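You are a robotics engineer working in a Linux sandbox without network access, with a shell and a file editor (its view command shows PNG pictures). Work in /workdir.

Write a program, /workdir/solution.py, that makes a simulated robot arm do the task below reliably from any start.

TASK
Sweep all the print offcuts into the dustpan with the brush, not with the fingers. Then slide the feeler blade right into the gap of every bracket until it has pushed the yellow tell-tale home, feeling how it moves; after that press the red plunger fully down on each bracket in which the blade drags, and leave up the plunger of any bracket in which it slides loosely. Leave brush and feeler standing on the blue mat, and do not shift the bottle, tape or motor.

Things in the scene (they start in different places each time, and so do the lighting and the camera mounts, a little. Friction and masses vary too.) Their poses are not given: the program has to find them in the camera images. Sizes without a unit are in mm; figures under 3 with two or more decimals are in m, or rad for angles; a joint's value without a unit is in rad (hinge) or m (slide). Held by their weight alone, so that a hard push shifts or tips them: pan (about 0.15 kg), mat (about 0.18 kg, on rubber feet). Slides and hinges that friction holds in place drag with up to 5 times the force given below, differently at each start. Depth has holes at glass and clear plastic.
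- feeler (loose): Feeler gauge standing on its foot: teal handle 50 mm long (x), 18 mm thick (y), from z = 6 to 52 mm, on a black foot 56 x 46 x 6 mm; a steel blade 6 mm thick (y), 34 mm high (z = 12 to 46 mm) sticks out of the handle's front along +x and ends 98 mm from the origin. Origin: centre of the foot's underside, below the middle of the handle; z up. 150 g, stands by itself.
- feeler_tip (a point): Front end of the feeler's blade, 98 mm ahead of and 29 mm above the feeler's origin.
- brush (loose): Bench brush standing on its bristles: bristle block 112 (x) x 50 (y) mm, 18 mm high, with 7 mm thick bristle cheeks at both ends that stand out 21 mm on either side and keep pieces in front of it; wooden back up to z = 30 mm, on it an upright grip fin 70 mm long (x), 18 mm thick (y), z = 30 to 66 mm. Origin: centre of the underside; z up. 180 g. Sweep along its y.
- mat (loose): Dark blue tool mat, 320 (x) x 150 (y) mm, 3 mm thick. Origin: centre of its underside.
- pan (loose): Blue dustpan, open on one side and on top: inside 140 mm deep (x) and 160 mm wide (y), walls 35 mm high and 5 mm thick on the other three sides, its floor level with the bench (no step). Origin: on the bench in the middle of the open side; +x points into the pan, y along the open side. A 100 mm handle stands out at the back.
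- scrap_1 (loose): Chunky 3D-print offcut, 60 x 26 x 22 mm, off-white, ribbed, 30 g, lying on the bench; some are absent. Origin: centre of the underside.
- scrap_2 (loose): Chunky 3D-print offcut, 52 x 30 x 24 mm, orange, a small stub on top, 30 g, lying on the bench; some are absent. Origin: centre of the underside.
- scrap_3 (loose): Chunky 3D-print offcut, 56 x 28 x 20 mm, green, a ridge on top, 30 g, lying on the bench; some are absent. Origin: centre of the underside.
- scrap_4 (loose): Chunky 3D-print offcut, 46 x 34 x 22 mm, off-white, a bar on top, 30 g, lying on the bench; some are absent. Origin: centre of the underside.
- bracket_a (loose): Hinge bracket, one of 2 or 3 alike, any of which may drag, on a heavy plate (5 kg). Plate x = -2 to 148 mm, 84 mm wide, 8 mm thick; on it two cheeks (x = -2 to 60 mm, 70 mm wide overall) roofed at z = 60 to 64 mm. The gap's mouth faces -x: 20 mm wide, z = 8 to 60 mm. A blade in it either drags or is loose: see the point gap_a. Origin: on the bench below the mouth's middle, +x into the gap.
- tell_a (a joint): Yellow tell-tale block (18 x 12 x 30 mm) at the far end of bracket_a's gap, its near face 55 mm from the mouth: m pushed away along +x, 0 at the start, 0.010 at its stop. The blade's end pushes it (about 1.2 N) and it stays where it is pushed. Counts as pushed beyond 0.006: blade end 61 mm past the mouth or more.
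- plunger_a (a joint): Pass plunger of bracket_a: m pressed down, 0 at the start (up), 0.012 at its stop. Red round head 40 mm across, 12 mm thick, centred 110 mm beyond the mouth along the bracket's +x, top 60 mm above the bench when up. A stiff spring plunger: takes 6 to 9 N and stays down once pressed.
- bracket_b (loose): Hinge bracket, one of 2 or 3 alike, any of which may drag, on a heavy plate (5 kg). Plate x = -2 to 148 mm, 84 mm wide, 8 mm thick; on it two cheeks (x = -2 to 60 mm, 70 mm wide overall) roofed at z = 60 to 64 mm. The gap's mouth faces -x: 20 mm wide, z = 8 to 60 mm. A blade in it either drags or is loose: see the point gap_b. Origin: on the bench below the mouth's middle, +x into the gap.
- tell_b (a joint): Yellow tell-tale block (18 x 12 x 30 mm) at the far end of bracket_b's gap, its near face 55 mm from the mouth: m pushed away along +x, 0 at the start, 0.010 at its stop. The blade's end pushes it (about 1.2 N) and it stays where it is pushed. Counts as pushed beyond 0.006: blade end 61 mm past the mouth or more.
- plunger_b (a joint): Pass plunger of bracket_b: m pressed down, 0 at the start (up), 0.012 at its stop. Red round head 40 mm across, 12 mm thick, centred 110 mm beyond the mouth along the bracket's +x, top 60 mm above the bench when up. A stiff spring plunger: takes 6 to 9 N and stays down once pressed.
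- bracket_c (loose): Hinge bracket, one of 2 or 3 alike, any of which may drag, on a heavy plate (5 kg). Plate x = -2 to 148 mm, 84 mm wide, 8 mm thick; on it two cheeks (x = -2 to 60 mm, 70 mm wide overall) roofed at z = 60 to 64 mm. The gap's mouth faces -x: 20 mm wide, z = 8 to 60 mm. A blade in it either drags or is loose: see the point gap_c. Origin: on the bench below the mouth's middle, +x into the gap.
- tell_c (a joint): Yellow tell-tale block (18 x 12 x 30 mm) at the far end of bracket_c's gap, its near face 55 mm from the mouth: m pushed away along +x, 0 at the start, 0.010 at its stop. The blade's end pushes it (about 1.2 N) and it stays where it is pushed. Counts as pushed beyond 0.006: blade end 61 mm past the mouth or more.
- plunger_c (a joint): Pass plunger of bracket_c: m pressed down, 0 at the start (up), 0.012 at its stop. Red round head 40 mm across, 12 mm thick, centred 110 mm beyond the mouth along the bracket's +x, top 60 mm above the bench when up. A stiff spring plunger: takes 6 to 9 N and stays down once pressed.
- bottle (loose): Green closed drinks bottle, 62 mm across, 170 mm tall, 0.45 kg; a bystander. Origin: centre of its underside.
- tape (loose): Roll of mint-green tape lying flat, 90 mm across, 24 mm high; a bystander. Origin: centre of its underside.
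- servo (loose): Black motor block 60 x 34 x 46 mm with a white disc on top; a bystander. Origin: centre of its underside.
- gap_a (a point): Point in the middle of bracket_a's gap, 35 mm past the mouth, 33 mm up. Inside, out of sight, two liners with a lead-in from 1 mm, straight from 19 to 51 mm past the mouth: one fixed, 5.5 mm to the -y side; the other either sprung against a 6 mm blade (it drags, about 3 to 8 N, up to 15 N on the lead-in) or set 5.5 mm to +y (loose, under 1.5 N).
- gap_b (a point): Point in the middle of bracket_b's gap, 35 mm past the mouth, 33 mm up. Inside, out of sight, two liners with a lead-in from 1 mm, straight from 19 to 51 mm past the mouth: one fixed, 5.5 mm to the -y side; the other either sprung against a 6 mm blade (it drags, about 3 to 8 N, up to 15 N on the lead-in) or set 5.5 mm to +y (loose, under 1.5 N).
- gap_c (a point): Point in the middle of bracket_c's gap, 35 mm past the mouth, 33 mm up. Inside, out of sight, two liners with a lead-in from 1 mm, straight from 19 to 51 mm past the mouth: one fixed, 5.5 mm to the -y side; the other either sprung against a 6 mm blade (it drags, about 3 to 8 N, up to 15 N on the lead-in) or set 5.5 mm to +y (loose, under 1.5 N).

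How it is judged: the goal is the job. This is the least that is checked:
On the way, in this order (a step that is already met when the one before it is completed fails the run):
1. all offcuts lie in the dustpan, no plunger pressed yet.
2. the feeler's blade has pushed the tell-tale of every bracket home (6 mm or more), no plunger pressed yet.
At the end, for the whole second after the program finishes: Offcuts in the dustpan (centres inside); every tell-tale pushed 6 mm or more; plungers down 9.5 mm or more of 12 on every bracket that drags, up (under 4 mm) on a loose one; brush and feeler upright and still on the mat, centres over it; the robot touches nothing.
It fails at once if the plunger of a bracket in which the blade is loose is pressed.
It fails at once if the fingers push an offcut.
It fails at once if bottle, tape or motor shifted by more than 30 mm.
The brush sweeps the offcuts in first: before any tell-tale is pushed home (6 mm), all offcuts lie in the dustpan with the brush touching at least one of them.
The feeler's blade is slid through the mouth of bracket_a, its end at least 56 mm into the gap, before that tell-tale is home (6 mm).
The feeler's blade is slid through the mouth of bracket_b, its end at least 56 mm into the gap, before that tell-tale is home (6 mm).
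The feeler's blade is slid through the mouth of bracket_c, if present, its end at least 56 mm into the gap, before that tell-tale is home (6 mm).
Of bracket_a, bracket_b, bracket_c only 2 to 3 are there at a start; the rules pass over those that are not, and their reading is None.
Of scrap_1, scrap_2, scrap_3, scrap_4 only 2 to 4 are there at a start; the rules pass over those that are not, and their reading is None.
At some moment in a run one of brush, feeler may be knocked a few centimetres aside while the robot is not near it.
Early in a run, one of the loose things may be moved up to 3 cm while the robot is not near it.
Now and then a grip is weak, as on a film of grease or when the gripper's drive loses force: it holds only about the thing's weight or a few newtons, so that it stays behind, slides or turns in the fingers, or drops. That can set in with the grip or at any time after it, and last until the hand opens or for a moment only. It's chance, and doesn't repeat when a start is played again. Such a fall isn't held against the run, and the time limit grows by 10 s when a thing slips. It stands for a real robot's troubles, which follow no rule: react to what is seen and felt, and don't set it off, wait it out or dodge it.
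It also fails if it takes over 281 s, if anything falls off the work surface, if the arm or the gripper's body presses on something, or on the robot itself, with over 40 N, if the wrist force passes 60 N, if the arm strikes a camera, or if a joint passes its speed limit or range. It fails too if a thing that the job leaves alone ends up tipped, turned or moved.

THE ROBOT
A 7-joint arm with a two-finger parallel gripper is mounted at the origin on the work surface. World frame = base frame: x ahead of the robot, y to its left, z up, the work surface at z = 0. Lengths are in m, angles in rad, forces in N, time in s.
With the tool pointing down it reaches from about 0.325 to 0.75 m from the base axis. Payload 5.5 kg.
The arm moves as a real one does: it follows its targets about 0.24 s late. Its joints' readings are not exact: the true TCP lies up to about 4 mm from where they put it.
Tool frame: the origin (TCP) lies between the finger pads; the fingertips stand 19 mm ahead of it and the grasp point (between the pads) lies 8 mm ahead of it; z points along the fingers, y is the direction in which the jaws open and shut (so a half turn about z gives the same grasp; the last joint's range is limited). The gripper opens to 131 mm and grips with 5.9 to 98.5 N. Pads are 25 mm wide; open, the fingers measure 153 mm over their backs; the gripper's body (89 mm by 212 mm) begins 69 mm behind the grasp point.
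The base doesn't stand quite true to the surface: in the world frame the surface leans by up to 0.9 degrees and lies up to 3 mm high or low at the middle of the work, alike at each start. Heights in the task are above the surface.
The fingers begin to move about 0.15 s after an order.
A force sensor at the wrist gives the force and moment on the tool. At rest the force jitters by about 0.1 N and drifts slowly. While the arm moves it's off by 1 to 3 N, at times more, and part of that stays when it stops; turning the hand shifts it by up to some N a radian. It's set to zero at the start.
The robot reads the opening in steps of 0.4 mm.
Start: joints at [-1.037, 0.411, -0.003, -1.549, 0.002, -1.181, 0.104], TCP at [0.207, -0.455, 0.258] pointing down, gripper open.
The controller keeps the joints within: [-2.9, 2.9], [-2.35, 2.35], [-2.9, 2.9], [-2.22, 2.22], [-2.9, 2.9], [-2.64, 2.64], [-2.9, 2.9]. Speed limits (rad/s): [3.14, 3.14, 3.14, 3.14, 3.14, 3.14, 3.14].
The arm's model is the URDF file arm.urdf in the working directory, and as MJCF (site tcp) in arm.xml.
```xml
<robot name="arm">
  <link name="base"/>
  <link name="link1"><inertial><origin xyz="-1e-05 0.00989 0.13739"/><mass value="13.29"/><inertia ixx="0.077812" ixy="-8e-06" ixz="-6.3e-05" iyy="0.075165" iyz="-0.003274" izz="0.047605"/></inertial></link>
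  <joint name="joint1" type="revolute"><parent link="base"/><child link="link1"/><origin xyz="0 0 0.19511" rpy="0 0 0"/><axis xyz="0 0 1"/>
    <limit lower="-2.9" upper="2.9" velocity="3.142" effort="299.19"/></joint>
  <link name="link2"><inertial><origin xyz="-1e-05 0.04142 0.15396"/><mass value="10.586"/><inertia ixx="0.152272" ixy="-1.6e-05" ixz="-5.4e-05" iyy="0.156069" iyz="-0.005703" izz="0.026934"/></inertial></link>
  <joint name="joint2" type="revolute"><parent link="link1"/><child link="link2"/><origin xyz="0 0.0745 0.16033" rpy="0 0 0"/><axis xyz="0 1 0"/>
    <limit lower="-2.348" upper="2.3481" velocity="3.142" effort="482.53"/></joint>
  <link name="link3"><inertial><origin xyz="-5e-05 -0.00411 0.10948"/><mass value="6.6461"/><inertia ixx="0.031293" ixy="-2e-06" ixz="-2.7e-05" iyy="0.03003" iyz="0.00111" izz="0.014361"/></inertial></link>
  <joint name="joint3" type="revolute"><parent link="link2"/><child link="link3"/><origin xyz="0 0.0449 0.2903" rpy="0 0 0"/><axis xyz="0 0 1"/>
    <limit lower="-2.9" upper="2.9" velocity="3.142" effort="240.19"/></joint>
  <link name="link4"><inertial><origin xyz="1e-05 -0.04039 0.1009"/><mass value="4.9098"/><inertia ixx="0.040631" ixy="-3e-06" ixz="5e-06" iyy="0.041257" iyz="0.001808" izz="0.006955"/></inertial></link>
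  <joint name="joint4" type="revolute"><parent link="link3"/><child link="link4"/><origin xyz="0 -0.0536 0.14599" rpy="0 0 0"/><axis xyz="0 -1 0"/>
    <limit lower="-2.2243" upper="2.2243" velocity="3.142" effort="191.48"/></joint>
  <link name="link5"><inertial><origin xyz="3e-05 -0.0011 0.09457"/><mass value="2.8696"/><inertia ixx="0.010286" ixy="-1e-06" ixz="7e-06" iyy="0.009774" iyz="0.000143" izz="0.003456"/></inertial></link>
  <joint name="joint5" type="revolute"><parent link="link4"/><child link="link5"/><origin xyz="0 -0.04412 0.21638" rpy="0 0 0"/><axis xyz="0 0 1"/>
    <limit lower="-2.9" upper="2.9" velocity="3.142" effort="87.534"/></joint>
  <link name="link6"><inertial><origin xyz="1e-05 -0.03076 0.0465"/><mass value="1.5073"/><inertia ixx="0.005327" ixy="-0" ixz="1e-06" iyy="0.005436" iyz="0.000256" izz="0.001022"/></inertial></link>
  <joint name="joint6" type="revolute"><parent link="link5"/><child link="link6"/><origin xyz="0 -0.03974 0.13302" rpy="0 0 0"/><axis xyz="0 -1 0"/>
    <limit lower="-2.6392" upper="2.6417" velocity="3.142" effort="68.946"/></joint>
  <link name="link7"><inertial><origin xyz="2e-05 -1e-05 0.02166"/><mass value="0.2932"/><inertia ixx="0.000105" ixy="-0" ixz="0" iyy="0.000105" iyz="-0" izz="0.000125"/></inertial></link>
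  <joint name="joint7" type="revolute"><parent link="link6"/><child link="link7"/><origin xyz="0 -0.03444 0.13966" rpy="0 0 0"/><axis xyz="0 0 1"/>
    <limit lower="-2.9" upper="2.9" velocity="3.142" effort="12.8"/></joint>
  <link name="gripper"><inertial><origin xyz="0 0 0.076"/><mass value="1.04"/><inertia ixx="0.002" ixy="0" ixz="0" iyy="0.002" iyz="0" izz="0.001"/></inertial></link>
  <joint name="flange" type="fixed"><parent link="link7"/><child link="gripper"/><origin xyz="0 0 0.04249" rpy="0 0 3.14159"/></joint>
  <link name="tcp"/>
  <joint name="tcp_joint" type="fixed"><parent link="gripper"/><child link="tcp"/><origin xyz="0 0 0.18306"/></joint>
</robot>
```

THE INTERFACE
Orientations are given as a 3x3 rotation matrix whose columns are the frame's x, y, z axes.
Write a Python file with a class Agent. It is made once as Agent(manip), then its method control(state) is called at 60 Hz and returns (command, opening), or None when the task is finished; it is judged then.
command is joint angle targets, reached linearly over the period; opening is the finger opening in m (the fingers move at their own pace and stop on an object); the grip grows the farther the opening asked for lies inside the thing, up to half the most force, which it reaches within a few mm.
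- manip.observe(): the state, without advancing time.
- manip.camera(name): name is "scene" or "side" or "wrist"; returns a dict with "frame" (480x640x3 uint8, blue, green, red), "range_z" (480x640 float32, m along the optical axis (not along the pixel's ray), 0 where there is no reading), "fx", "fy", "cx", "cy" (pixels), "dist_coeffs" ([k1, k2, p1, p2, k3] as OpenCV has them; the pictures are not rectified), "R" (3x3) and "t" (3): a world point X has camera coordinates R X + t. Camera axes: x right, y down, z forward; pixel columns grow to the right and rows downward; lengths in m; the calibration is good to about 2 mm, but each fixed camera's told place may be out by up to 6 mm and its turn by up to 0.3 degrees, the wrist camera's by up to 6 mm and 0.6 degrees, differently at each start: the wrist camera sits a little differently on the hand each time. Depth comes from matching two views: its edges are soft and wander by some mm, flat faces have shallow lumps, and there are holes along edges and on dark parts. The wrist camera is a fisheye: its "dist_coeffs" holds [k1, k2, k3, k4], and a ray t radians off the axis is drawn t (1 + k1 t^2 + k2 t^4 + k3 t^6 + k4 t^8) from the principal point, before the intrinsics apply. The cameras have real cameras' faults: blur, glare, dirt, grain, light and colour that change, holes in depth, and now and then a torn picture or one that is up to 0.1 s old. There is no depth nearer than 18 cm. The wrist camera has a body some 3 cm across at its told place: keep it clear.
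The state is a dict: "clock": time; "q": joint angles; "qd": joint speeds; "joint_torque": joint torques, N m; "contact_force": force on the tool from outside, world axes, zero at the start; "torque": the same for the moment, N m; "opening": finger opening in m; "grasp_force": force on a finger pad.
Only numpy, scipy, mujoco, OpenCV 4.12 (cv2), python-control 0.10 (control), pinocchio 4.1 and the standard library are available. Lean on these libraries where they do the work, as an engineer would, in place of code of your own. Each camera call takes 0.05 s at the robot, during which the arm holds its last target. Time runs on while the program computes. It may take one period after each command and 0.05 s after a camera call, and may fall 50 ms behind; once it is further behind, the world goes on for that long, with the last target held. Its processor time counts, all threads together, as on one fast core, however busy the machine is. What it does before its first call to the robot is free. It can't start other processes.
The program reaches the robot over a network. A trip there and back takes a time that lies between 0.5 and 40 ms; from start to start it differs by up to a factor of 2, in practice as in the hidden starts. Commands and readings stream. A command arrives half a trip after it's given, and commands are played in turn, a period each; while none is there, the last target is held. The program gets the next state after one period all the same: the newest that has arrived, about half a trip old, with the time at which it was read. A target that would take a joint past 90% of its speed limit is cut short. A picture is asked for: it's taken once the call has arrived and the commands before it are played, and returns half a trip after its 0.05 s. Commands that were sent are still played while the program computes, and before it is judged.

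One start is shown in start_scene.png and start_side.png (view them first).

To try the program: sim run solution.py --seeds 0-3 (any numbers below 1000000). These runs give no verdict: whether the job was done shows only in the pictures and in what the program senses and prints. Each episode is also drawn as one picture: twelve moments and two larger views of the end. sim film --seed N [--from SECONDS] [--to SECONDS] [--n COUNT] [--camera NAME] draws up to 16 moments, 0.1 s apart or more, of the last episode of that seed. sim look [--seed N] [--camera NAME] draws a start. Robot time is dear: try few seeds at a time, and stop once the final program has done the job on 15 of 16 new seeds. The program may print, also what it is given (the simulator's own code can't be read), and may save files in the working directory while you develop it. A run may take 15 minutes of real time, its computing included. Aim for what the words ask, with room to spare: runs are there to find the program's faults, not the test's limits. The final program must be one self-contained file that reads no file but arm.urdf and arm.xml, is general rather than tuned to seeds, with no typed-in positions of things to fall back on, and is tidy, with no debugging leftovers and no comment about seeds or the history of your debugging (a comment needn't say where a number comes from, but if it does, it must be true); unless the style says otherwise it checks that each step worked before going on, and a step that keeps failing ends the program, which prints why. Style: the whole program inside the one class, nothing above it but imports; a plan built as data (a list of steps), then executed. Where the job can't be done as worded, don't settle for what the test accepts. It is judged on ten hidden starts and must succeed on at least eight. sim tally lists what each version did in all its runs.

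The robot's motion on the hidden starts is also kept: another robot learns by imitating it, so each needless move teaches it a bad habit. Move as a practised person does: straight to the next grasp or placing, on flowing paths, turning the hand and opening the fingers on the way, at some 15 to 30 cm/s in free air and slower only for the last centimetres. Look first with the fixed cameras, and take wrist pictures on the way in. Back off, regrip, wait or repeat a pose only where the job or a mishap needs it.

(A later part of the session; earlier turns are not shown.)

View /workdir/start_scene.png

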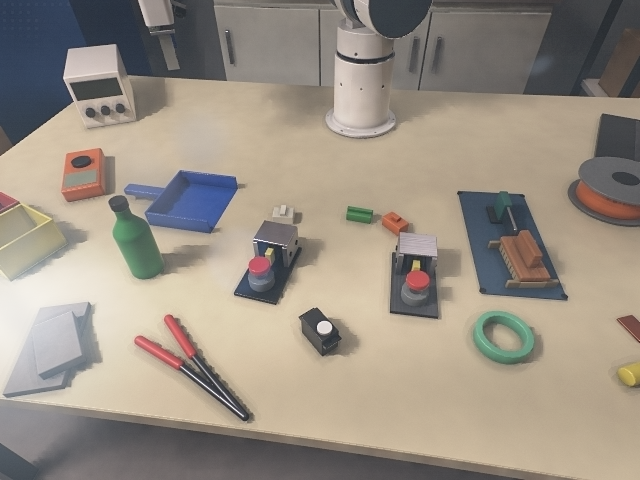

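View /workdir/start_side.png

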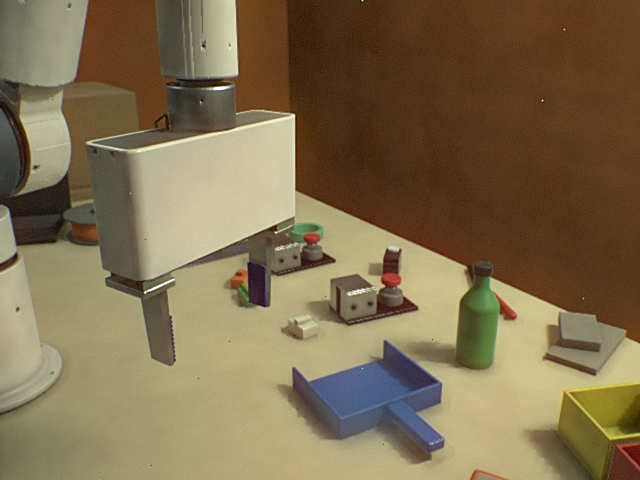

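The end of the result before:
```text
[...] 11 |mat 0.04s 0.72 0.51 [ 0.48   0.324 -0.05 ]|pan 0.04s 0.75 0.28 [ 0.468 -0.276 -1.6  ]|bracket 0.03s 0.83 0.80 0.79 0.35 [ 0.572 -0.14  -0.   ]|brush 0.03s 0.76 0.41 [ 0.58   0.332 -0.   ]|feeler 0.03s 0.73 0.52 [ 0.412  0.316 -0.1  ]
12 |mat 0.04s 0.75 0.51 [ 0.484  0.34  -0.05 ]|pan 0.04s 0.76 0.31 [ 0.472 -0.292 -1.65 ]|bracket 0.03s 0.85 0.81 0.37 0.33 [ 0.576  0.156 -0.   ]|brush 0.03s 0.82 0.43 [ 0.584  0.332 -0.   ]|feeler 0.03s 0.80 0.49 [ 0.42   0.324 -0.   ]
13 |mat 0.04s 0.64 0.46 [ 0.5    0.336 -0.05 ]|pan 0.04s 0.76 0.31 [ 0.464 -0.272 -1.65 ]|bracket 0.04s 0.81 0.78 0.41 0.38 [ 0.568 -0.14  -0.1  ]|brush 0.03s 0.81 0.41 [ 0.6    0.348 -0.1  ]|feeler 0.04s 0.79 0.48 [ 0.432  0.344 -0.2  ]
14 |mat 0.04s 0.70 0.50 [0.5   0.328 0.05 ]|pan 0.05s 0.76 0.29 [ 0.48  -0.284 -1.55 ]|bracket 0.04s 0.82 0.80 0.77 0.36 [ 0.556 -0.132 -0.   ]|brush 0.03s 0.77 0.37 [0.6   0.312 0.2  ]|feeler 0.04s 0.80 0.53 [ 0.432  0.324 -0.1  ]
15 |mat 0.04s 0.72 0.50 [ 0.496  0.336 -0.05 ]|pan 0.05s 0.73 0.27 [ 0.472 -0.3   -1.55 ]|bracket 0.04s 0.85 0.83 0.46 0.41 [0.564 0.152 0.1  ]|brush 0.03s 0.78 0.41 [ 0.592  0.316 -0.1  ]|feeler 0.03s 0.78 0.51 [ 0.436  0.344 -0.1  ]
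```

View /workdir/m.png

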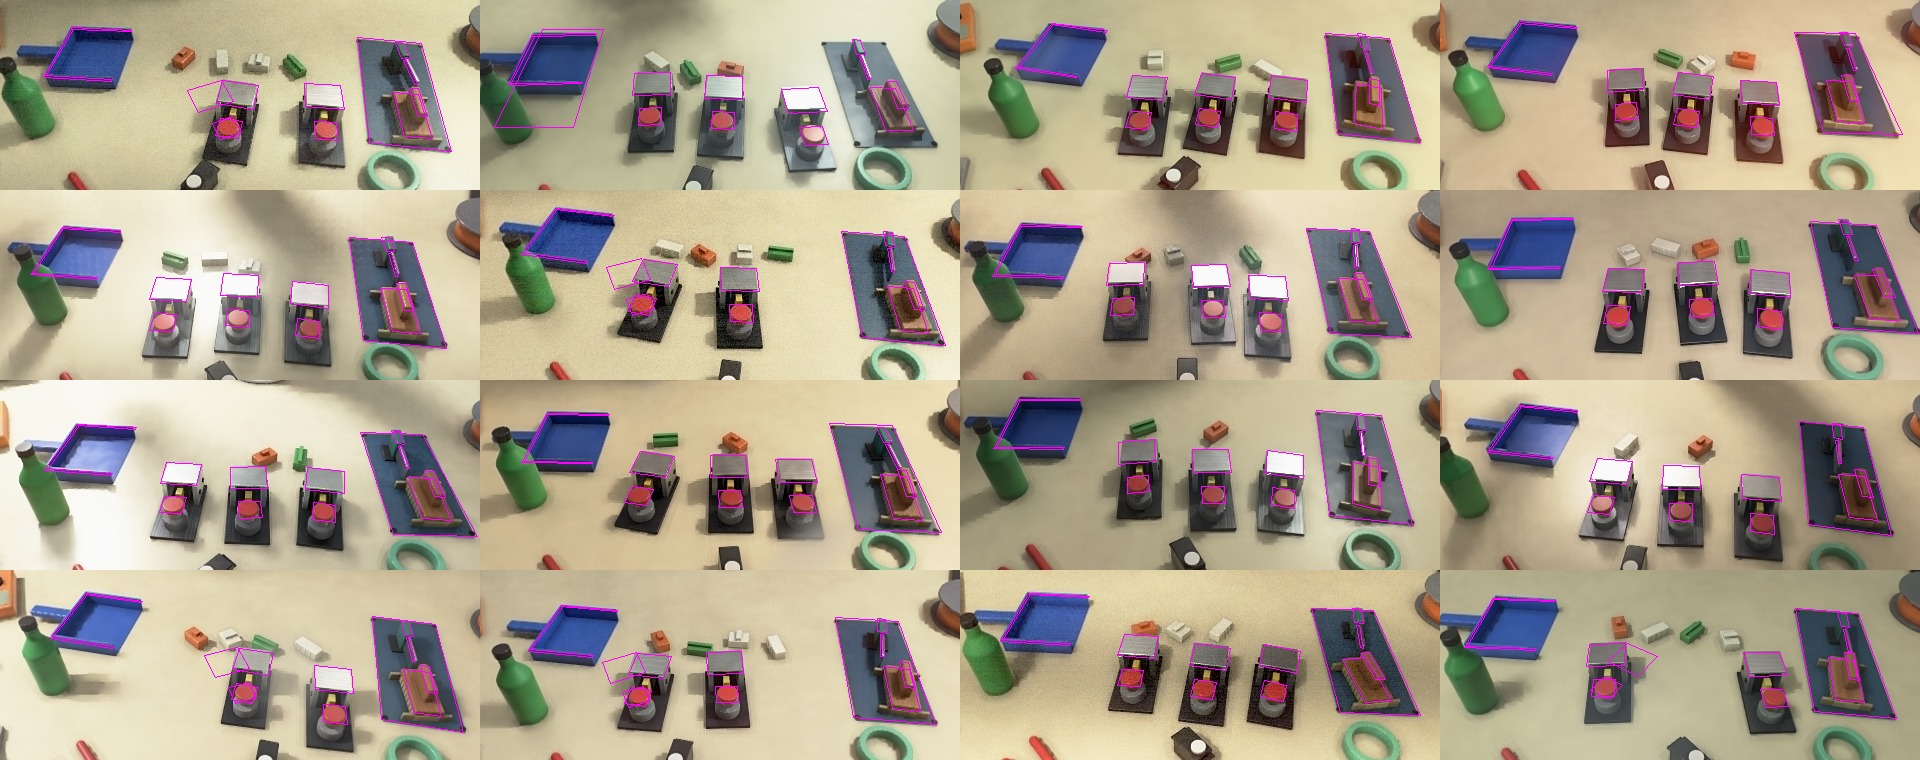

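```bash
cd /workdir; cat > mock.py <<'E'
import numpy as np, mujoco, cv2, sys
SZ=[(.060,.026,.022),(.052,.030,.024),(.056,.028,.020),(.046,.034,.022)]
def turn(a): return np.array([[np.cos(a),-np.sin(a)],[np.sin(a),np.cos(a)]])
def layout(r,n):
    while 1:
        P=np.c_[r.uniform(.435,.48,n),r.uniform(-.16,.125,n),r.uniform(-np.pi,np.pi,n)]
        if min(np.hypot(*(P[i,:2]-P[j,:2])) for i in range(n) for j in range(i))>.072:break
    ids=r.permutation(4)[:n]
    return P[np.argsort(-P[:,1])],[SZ[i] for i in ids],np.array([r.uniform(.465,.495),r.uniform(-.3,-.27),-np.pi/2+r.uniform(-.12,.12)])
class World:
    def __init__(s,P,S,pan,mu=.5,mub=.7):
        b=''.join(f'<body pos="{p[0]} {p[1]} {z[2]/2}" euler="0 0 {p[2]}"><freejoint/><geom type="box" size="{z[0]/2} {z[1]/2} {z[2]/2}" mass=".03" friction="{mu}"/></body>' for p,z in zip(P,S))
        x=f'''<mujoco><compiler angle="radian"/><option timestep=".004" cone="elliptic" impratio="3"/><default><geom solref=".01 1"/></default><worldbody><geom type="plane" size="2 2 .1" friction="{mu}"/>{b}
        <body pos="{pan[0]} {pan[1]} 0" euler="0 0 {pan[2]}"><freejoint/><geom type="box" size=".0725 .0025 .0175" pos=".0725 .0825 .0175" mass=".05" friction="{mu}"/><geom type="box" size=".0725 .0025 .0175" pos=".0725 -.0825 .0175" mass=".05" friction="{mu}"/><geom type="box" size=".0025 .08 .0175" pos=".1425 0 .0175" mass=".05" friction="{mu}"/></body>
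        <body pos="0 0 .003" gravcomp="1"><joint type="slide" axis="1 0 0" armature="100"/><joint type="slide" axis="0 1 0" armature="100"/><joint axis="0 0 1" armature="10"/><geom type="box" size=".056 .025 .015" pos="0 0 .015" friction="{mub}"/><geom type="box" size=".0035 .046 .009" pos=".0525 0 .009" friction="{mub}"/><geom type="box" size=".0035 .046 .009" pos="-.0525 0 .009" friction="{mub}"/></body>
        </worldbody></mujoco>'''
        s.m=mujoco.MjModel.from_xml_string(x);s.d=mujoco.MjData(s.m);s.n=len(P);s.S=S;s.pan0=pan.copy()
    def pose(s,i):
        q=s.d.qpos[7*i:7*i+7];return np.array([q[0],q[1],2*np.arctan2(q[6],q[3])])
    def scraps(s): return np.array([s.pose(i) for i in range(s.n)])
    def pan(s): return s.pose(s.n)
    def brush(s): return s.d.qpos[-3:].copy()
    def put(s,b): s.d.qpos[-3:]=b
    def go(s,b,v=.1):
        a=s.brush();T=max(np.hypot(*(b-a)[:2])/v,abs(b[2]-a[2])/1.,.004);n=int(T/.004)+1
        for i in range(n):
            s.d.qvel[-3:]=(b-s.brush())/((n-i)*.004);mujoco.mj_step(s.m,s.d)
        s.d.qvel[-3:]=0
    def corners(s,i):
        p=s.pose(i);z=s.S[i];return np.array([[1,1],[1,-1],[-1,-1],[-1,1]])*z[:2]/2@turn(p[2]).T+p[:2]
    def local(s,X): p=s.pan();return (X-p[:2])@turn(p[2])
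    def draw(s):
        im=np.full((220,400,3),255,np.uint8)
        def poly(X,c):cv2.fillPoly(im,[np.c_[(X[:,1]+.5)*550,(X[:,0]-.28)*550].round().astype(np.int32)],c)
        mujoco.mj_kinematics(s.m,s.d)
        for g in range(1,s.m.ngeom):
            R=s.d.geom_xmat[g].reshape(3,3)[:2,:2];poly(np.array([[1,1],[1,-1],[-1,-1],[-1,1]])*s.m.geom_size[g,:2]@R.T+s.d.geom_xpos[g,:2],[(0,160,0),(0,120,255),(120,120,120),(200,0,200)][g-1] if g<=s.n else (255,0,0) if g<=s.n+3 else (0,60,120))
        return im
def simple(w):
    P=w.scraps();pan=w.pan();u=turn(pan[2])[:,0];yaw=pan[2]+np.pi/2
    x=P[:,0].mean()
    w.put([x,P[0,1]+.085,0]);w.go(np.array([x,-.12,0]));w.go(np.r_[pan[:2]-.06*u,yaw])
    for d in np.arange(-.06,.0,.004):
        w.go(np.r_[pan[:2]+d*u,yaw])
        if max(w.local(w.corners(i))[:,0].max() for i in range(w.n))>.137:break
if __name__=='__main__':
    for n in (2,3,4):
        r=np.random.default_rng(n);res=[];ims=[]
        for k in range(100):
            w=World(*layout(r,n),mu=r.uniform(.3,.8),mub=r.uniform(.5,1));simple(w)
            L=w.local(w.scraps()[:,:2]);ok=(L[:,0]>.005).all()&(abs(L[:,1])<.08).all();mv=np.hypot(*(w.pan()-w.pan0)[:2])
            res.append((ok,mv>.005))
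            if not ok or mv>.005:ims.append(w.draw())
        print(n,np.mean(res,0))
    ims=(ims+[ims[0]*0]*24)[:24];cv2.imwrite('m.png',np.vstack([np.hstack(ims[i:i+4]) for i in range(0,24,4)]))
E
time python3 mock.py
```

View /workdir/m.png

```text
2 [1.   0.01]
3 [0.95 0.04]
4 [0.77 0.19]

real	0m37.776s
user	0m37.819s
sys	0m0.124s
```

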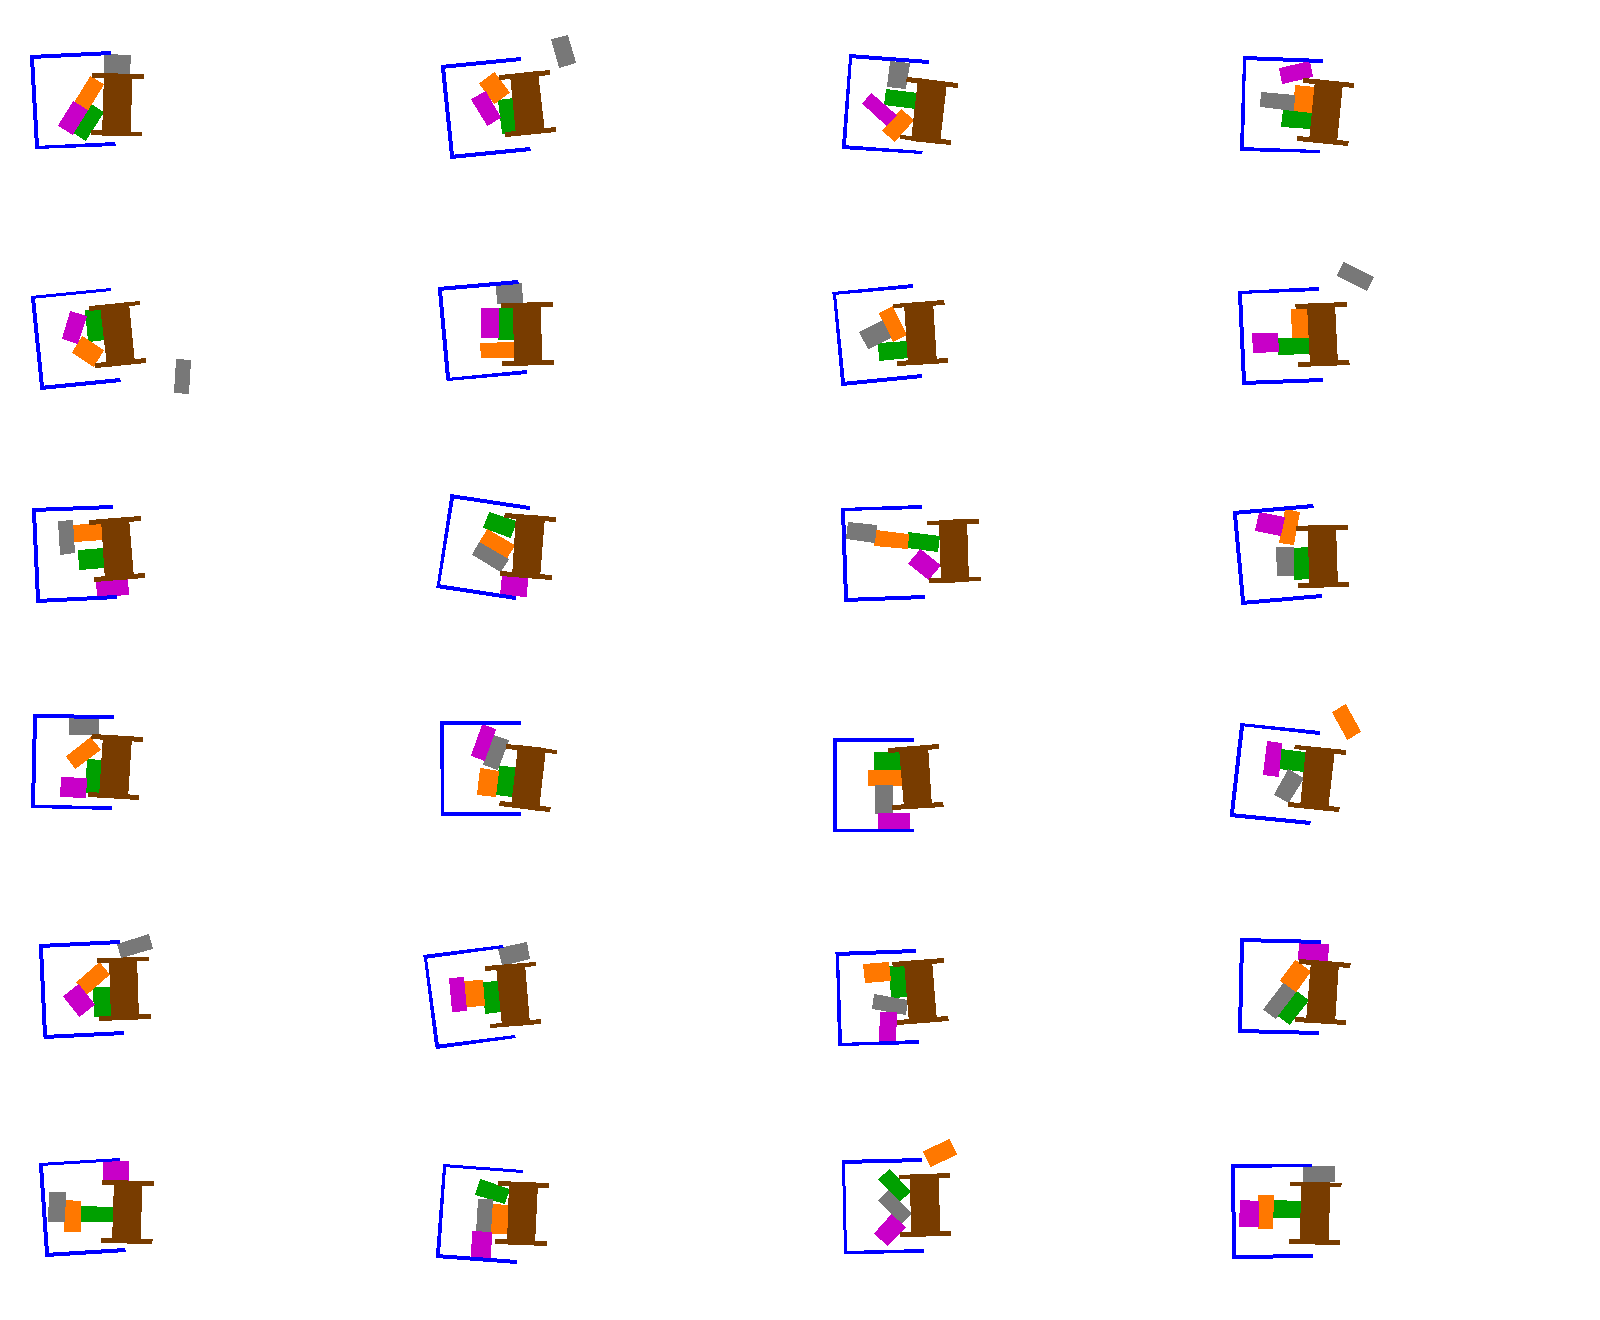

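```bash
cd /workdir; cat > plan.py <<'E'
from mock import *
from mujoco import rollout
from scipy.interpolate import PchipInterpolator
import time
from multiprocessing import Pool
DT=.02;STEP=.004
def build(S,mu):
    def body(mass,r,geoms):
        return (f'<body><inertial pos="0 0 0" mass="{mass}" diaginertia="{mass*r*r} {mass*r*r} {mass*r*r}"/>'
        f'<joint type="slide" axis="1 0 0" damping="{mass/DT}"/><joint type="slide" axis="0 1 0" damping="{mass/DT}"/><joint axis="0 0 1" damping="{mass*r*r/DT}"/>'
        +''.join(f'<geom type="box" pos="{x} {y} 0" size="{a} {b} .05"/>' for x,y,a,b in geoms)+'</body>')
    b=body(100,1,[(0,0,.056,.025),(.0525,0,.0035,.046),(-.0525,0,.0035,.046)])
    b+=body(.15,.1,[(0,.084,.075,.007),(0,-.084,.075,.007),(.075,0,.008,.08)])
    for z in S:b+=body(.03,np.hypot(z[0],z[1])/2,[(0,0,z[0]/2,z[1]/2)])
    return mujoco.MjModel.from_xml_string(f'<mujoco><option timestep="{DT}" gravity="0 0 0" cone="elliptic" iterations="8" tolerance="1e-4"><flag eulerdamp="disable"/></option><default><geom friction="{mu}" solref="{2*DT} 1" solimp=".98 .98 .001"/></default><worldbody>{b}</worldbody></mujoco>')
def path(k,u0,u1):
    u=np.linspace(u0,u1,int((u1-u0)/STEP))
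    c=PchipInterpolator(np.linspace(u0,u1,len(k)),k)(u)
    return np.c_[u,c[:,0],c[:,1]-np.pi/2]
def cost(m,d,B,L):
    x0=np.r_[0,B[0],.07,0,0,L.ravel(),np.zeros(m.nv)]
    f=np.zeros((len(B)-1,m.nv));f[:,:3]=np.diff(B,axis=0)/DT*m.dof_damping[:3]
    st,_=rollout.rollout(m,d,x0,f[None],control_spec=mujoco.mjtState.mjSTATE_QFRC_APPLIED)
    q=st[0,:,1:1+m.nq].reshape(len(f),-1,3)
    pan=np.abs((q[:,1]-[.07,0,0])*[1,1,.1]).sum(1)
    sc=q[:,2:]
    short=np.maximum(.02-(sc[...,0]-q[:,1:2,0]+.07),0).sum(1)
    wide=np.maximum(abs(sc[...,1])-.035,0)*(abs(sc[...,0])<.04)
    c=np.minimum(short,.05)+2*np.minimum(pan,.03)+np.maximum.accumulate(wide.max(1))
    i=c.argmin() if short.min()<.02 else len(c)-1
    return c[i],i
def plan(L,S,r,pops=(40,20,20),ens=4):
    M=[build(S,mu) for mu in np.linspace(.35,.9,ens)];D=[mujoco.MjData(m) for m in M]
    u0=L[:,0].min()-.08;u1=.005;K=5
    mean=np.c_[np.interp(np.linspace(u0,u1,K),[-.13,-.06],[L[:,1].mean(),0]),np.zeros(K)];sd=np.tile([.018,.12],(K,1));sd[-1]=[.006,.04]
    base=mean.copy();pool=[]
    noise=[r.normal(0,1,L.shape)*[.002,.002,.05] for _ in M]
    for it,n in enumerate(pops):
        for j in range(n):
            k=mean+sd*r.normal(size=sd.shape)*(j>0);B=path(k,u0,u1)
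            cs=[];bound=sorted(p[0] for p in pool)[4] if len(pool)>5 else 9
            reg=.03*np.abs(np.diff(k-base,axis=0)*[1,.1]).sum()
            for m,d,e in zip(M,D,noise):
                cs.append(cost(m,d,B,L+e))
                if sum(c for c,_ in cs)/ens+reg>bound:break
            else: pool.append((np.mean([c for c,_ in cs])+reg,k,int(np.median([i for _,i in cs]))))
        pool.sort(key=lambda p:p[0]);mean=np.mean([p[1] for p in pool[:3]],0);sd*=.6
        if pool[0][0]<.001:break
    return path(pool[0][1],u0,u1),pool[0][0]
def trial(a):
    n,k=a;r=np.random.default_rng(1000*n+k)
    w=World(*layout(r,n),mu=r.uniform(.3,.8),mub=r.uniform(.5,1))
    P=w.scraps();pan=w.pan();L=np.c_[w.local(P[:,:2]),P[:,2]-pan[2]]+r.normal(size=P.shape)*[.002,.002,.05]+np.r_[r.normal(size=2)*.002,0]
    t=time.process_time();B,c=plan(L,w.S,r);t=time.process_time()-t
    B=np.c_[B[:,:2]@turn(pan[2]).T+pan[:2],B[:,2]+pan[2]]
    w.put(B[0])
    for b in B[1:]:
        w.go(b)
        if max(w.local(w.corners(i))[:,0].max() for i in range(w.n))>.137:break
    L=w.local(w.scraps()[:,:2]);ok=(L[:,0]>.005).all()&(abs(L[:,1])<.08).all();mv=np.hypot(*(w.pan()-w.pan0)[:2])
    return (ok,mv>.005,t,c),w.draw()
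if __name__=='__main__':
    for n in (3,4):
        R=Pool(4).map(trial,[(n,k) for k in range(100)]);print(n,np.mean([r[0] for r in R],0))
    ims=[r[1] for r in R if not r[0][0] or r[0][1]];print([round(r[0][3],3) for r in R if not r[0][0] or r[0][1]])
    ims=(ims+[R[0][1]*0]*12)[:12];cv2.imwrite('m.png',np.vstack([np.hstack(ims[i:i+4]) for i in range(0,12,4)]))
E
time OMP_NUM_THREADS=1 python3 plan.py
```

View /workdir/m.png

```text
3 [0.99       0.04       0.50838972 0.00202424]
4 [0.87       0.13       0.85146927 0.0058728 ]
[np.float64(0.014), np.float64(0.004), np.float64(0.002), np.float64(0.006), np.float64(0.006), np.float64(0.017), np.float64(0.005), np.float64(0.009), np.float64(0.008), np.float64(0.005), np.float64(0.002), np.float64(0.003), np.float64(0.004), np.float64(0.008), np.float64(0.001), np.float64(0.003), np.float64(0.01), np.float64(0.005), np.float64(0.005), np.float64(0.014)]

real	0m52.291s
user	2m56.310s
sys	0m0.529s
```

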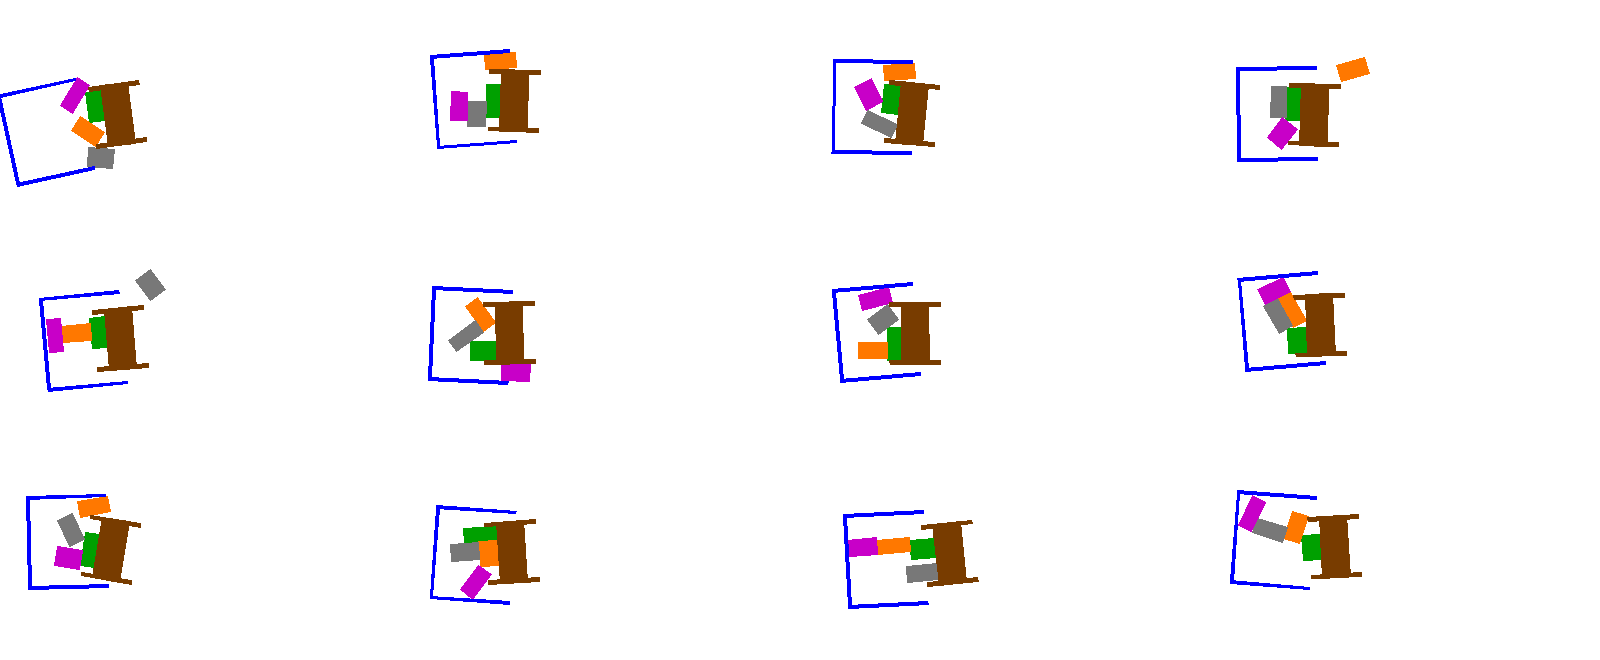

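```bash
cd /workdir; cat > fb.py <<'E'
from mock import *
from multiprocessing import Pool
def trial(a):
    n,k,(every,slope,gy,ahead,lim,ramp,pull)=a;r=np.random.default_rng(1000*n+k)
    w=World(*layout(r,n),mu=r.uniform(.3,.8),mub=r.uniform(.5,1));pan=w.pan()
    def look(): return np.array([w.local(w.corners(i)) for i in range(w.n)])+r.normal(size=(w.n,1,2))*.003
    def W(u,v,y): return np.r_[np.array([u,v])@turn(pan[2]).T+pan[:2],y+pan[2]+np.pi/2]
    C=look();u=C[...,0].min()-.05
    def aim(C,u):
        m=C[(C[...,0].min(1)<u+.025+ahead)|(C[...,0].min(1)==C[...,0].min())]
        m=m[m[...,0].max(1)>u+.02] if (m[...,0].max(1)>u+.02).any() else m
        return (m[...,1].min()+m[...,1].max())/2
    v=aim(C,u);y=0;w.put(W(u,v,y));q=[C,C,C,C,C];i=0;tv=v
    while u<.005:
        if i%every==0:C=look()
        q.append(C);i+=1;c=aim(q[-5],u)
        room=lim+max(-u-.05,0)*ramp
        tv=np.clip(c*(1-pull*np.clip((u+.3)/.2,0,1)),-room,room)
        ty=np.clip(-gy*c/max(-u+.05,.1),-.3,.3)*np.clip((-u-.03)/.06,0,1)
        u+=.005;v+=np.clip(tv-v,-slope*.005,slope*.005);y+=np.clip(ty-y,-.02,.02)
        w.go(W(u,v,y))
        if max(w.local(w.corners(i))[:,0].max() for i in range(w.n))>.137:break
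    L=w.local(w.scraps()[:,:2]);ok=(L[:,0]>.005).all()&(abs(L[:,1])<.08).all();mv=np.hypot(*(w.pan()-w.pan0)[:2])
    return ok,mv>.005,mv>.015
if __name__=='__main__':
  with Pool(4) as p:
    for par in [(8,.4,0,.15,.015,.3,0),(8,.4,1,.15,.015,.3,0),(8,.4,1,.15,.015,.3,.5),(8,.4,2,.15,.015,.3,0),(8,.4,1,.3,.015,.3,0),(8,.4,1,.09,.015,.3,0),(8,.2,1,.15,.015,.3,0),(8,.4,0,.15,.015,.3,1),(8,.4,1,.15,.015,.3,1)]:
        print(par,np.mean(p.map(trial,[(4,k,par) for k in range(200)]),0),flush=True)
E
time OMP_NUM_THREADS=1 python3 fb.py
```

```text
(8, 0.4, 0, 0.15, 0.015, 0.3, 0) [0.81  0.4   0.295]
(8, 0.4, 1, 0.15, 0.015, 0.3, 0) [0.885 0.23  0.17 ]
(8, 0.4, 1, 0.15, 0.015, 0.3, 0.5) [0.825 0.195 0.13 ]
(8, 0.4, 2, 0.15, 0.015, 0.3, 0) [0.85  0.185 0.14 ]
(8, 0.4, 1, 0.3, 0.015, 0.3, 0) [0.91  0.225 0.17 ]
(8, 0.4, 1, 0.09, 0.015, 0.3, 0) [0.86  0.235 0.195]
(8, 0.2, 1, 0.15, 0.015, 0.3, 0) [0.89  0.275 0.17 ]
(8, 0.4, 0, 0.15, 0.015, 0.3, 1) [0.71  0.205 0.055]
(8, 0.4, 1, 0.15, 0.015, 0.3, 1) [0.745 0.125 0.03 ]

real	2m9.967s
user	7m50.917s
sys	0m0.340s
```

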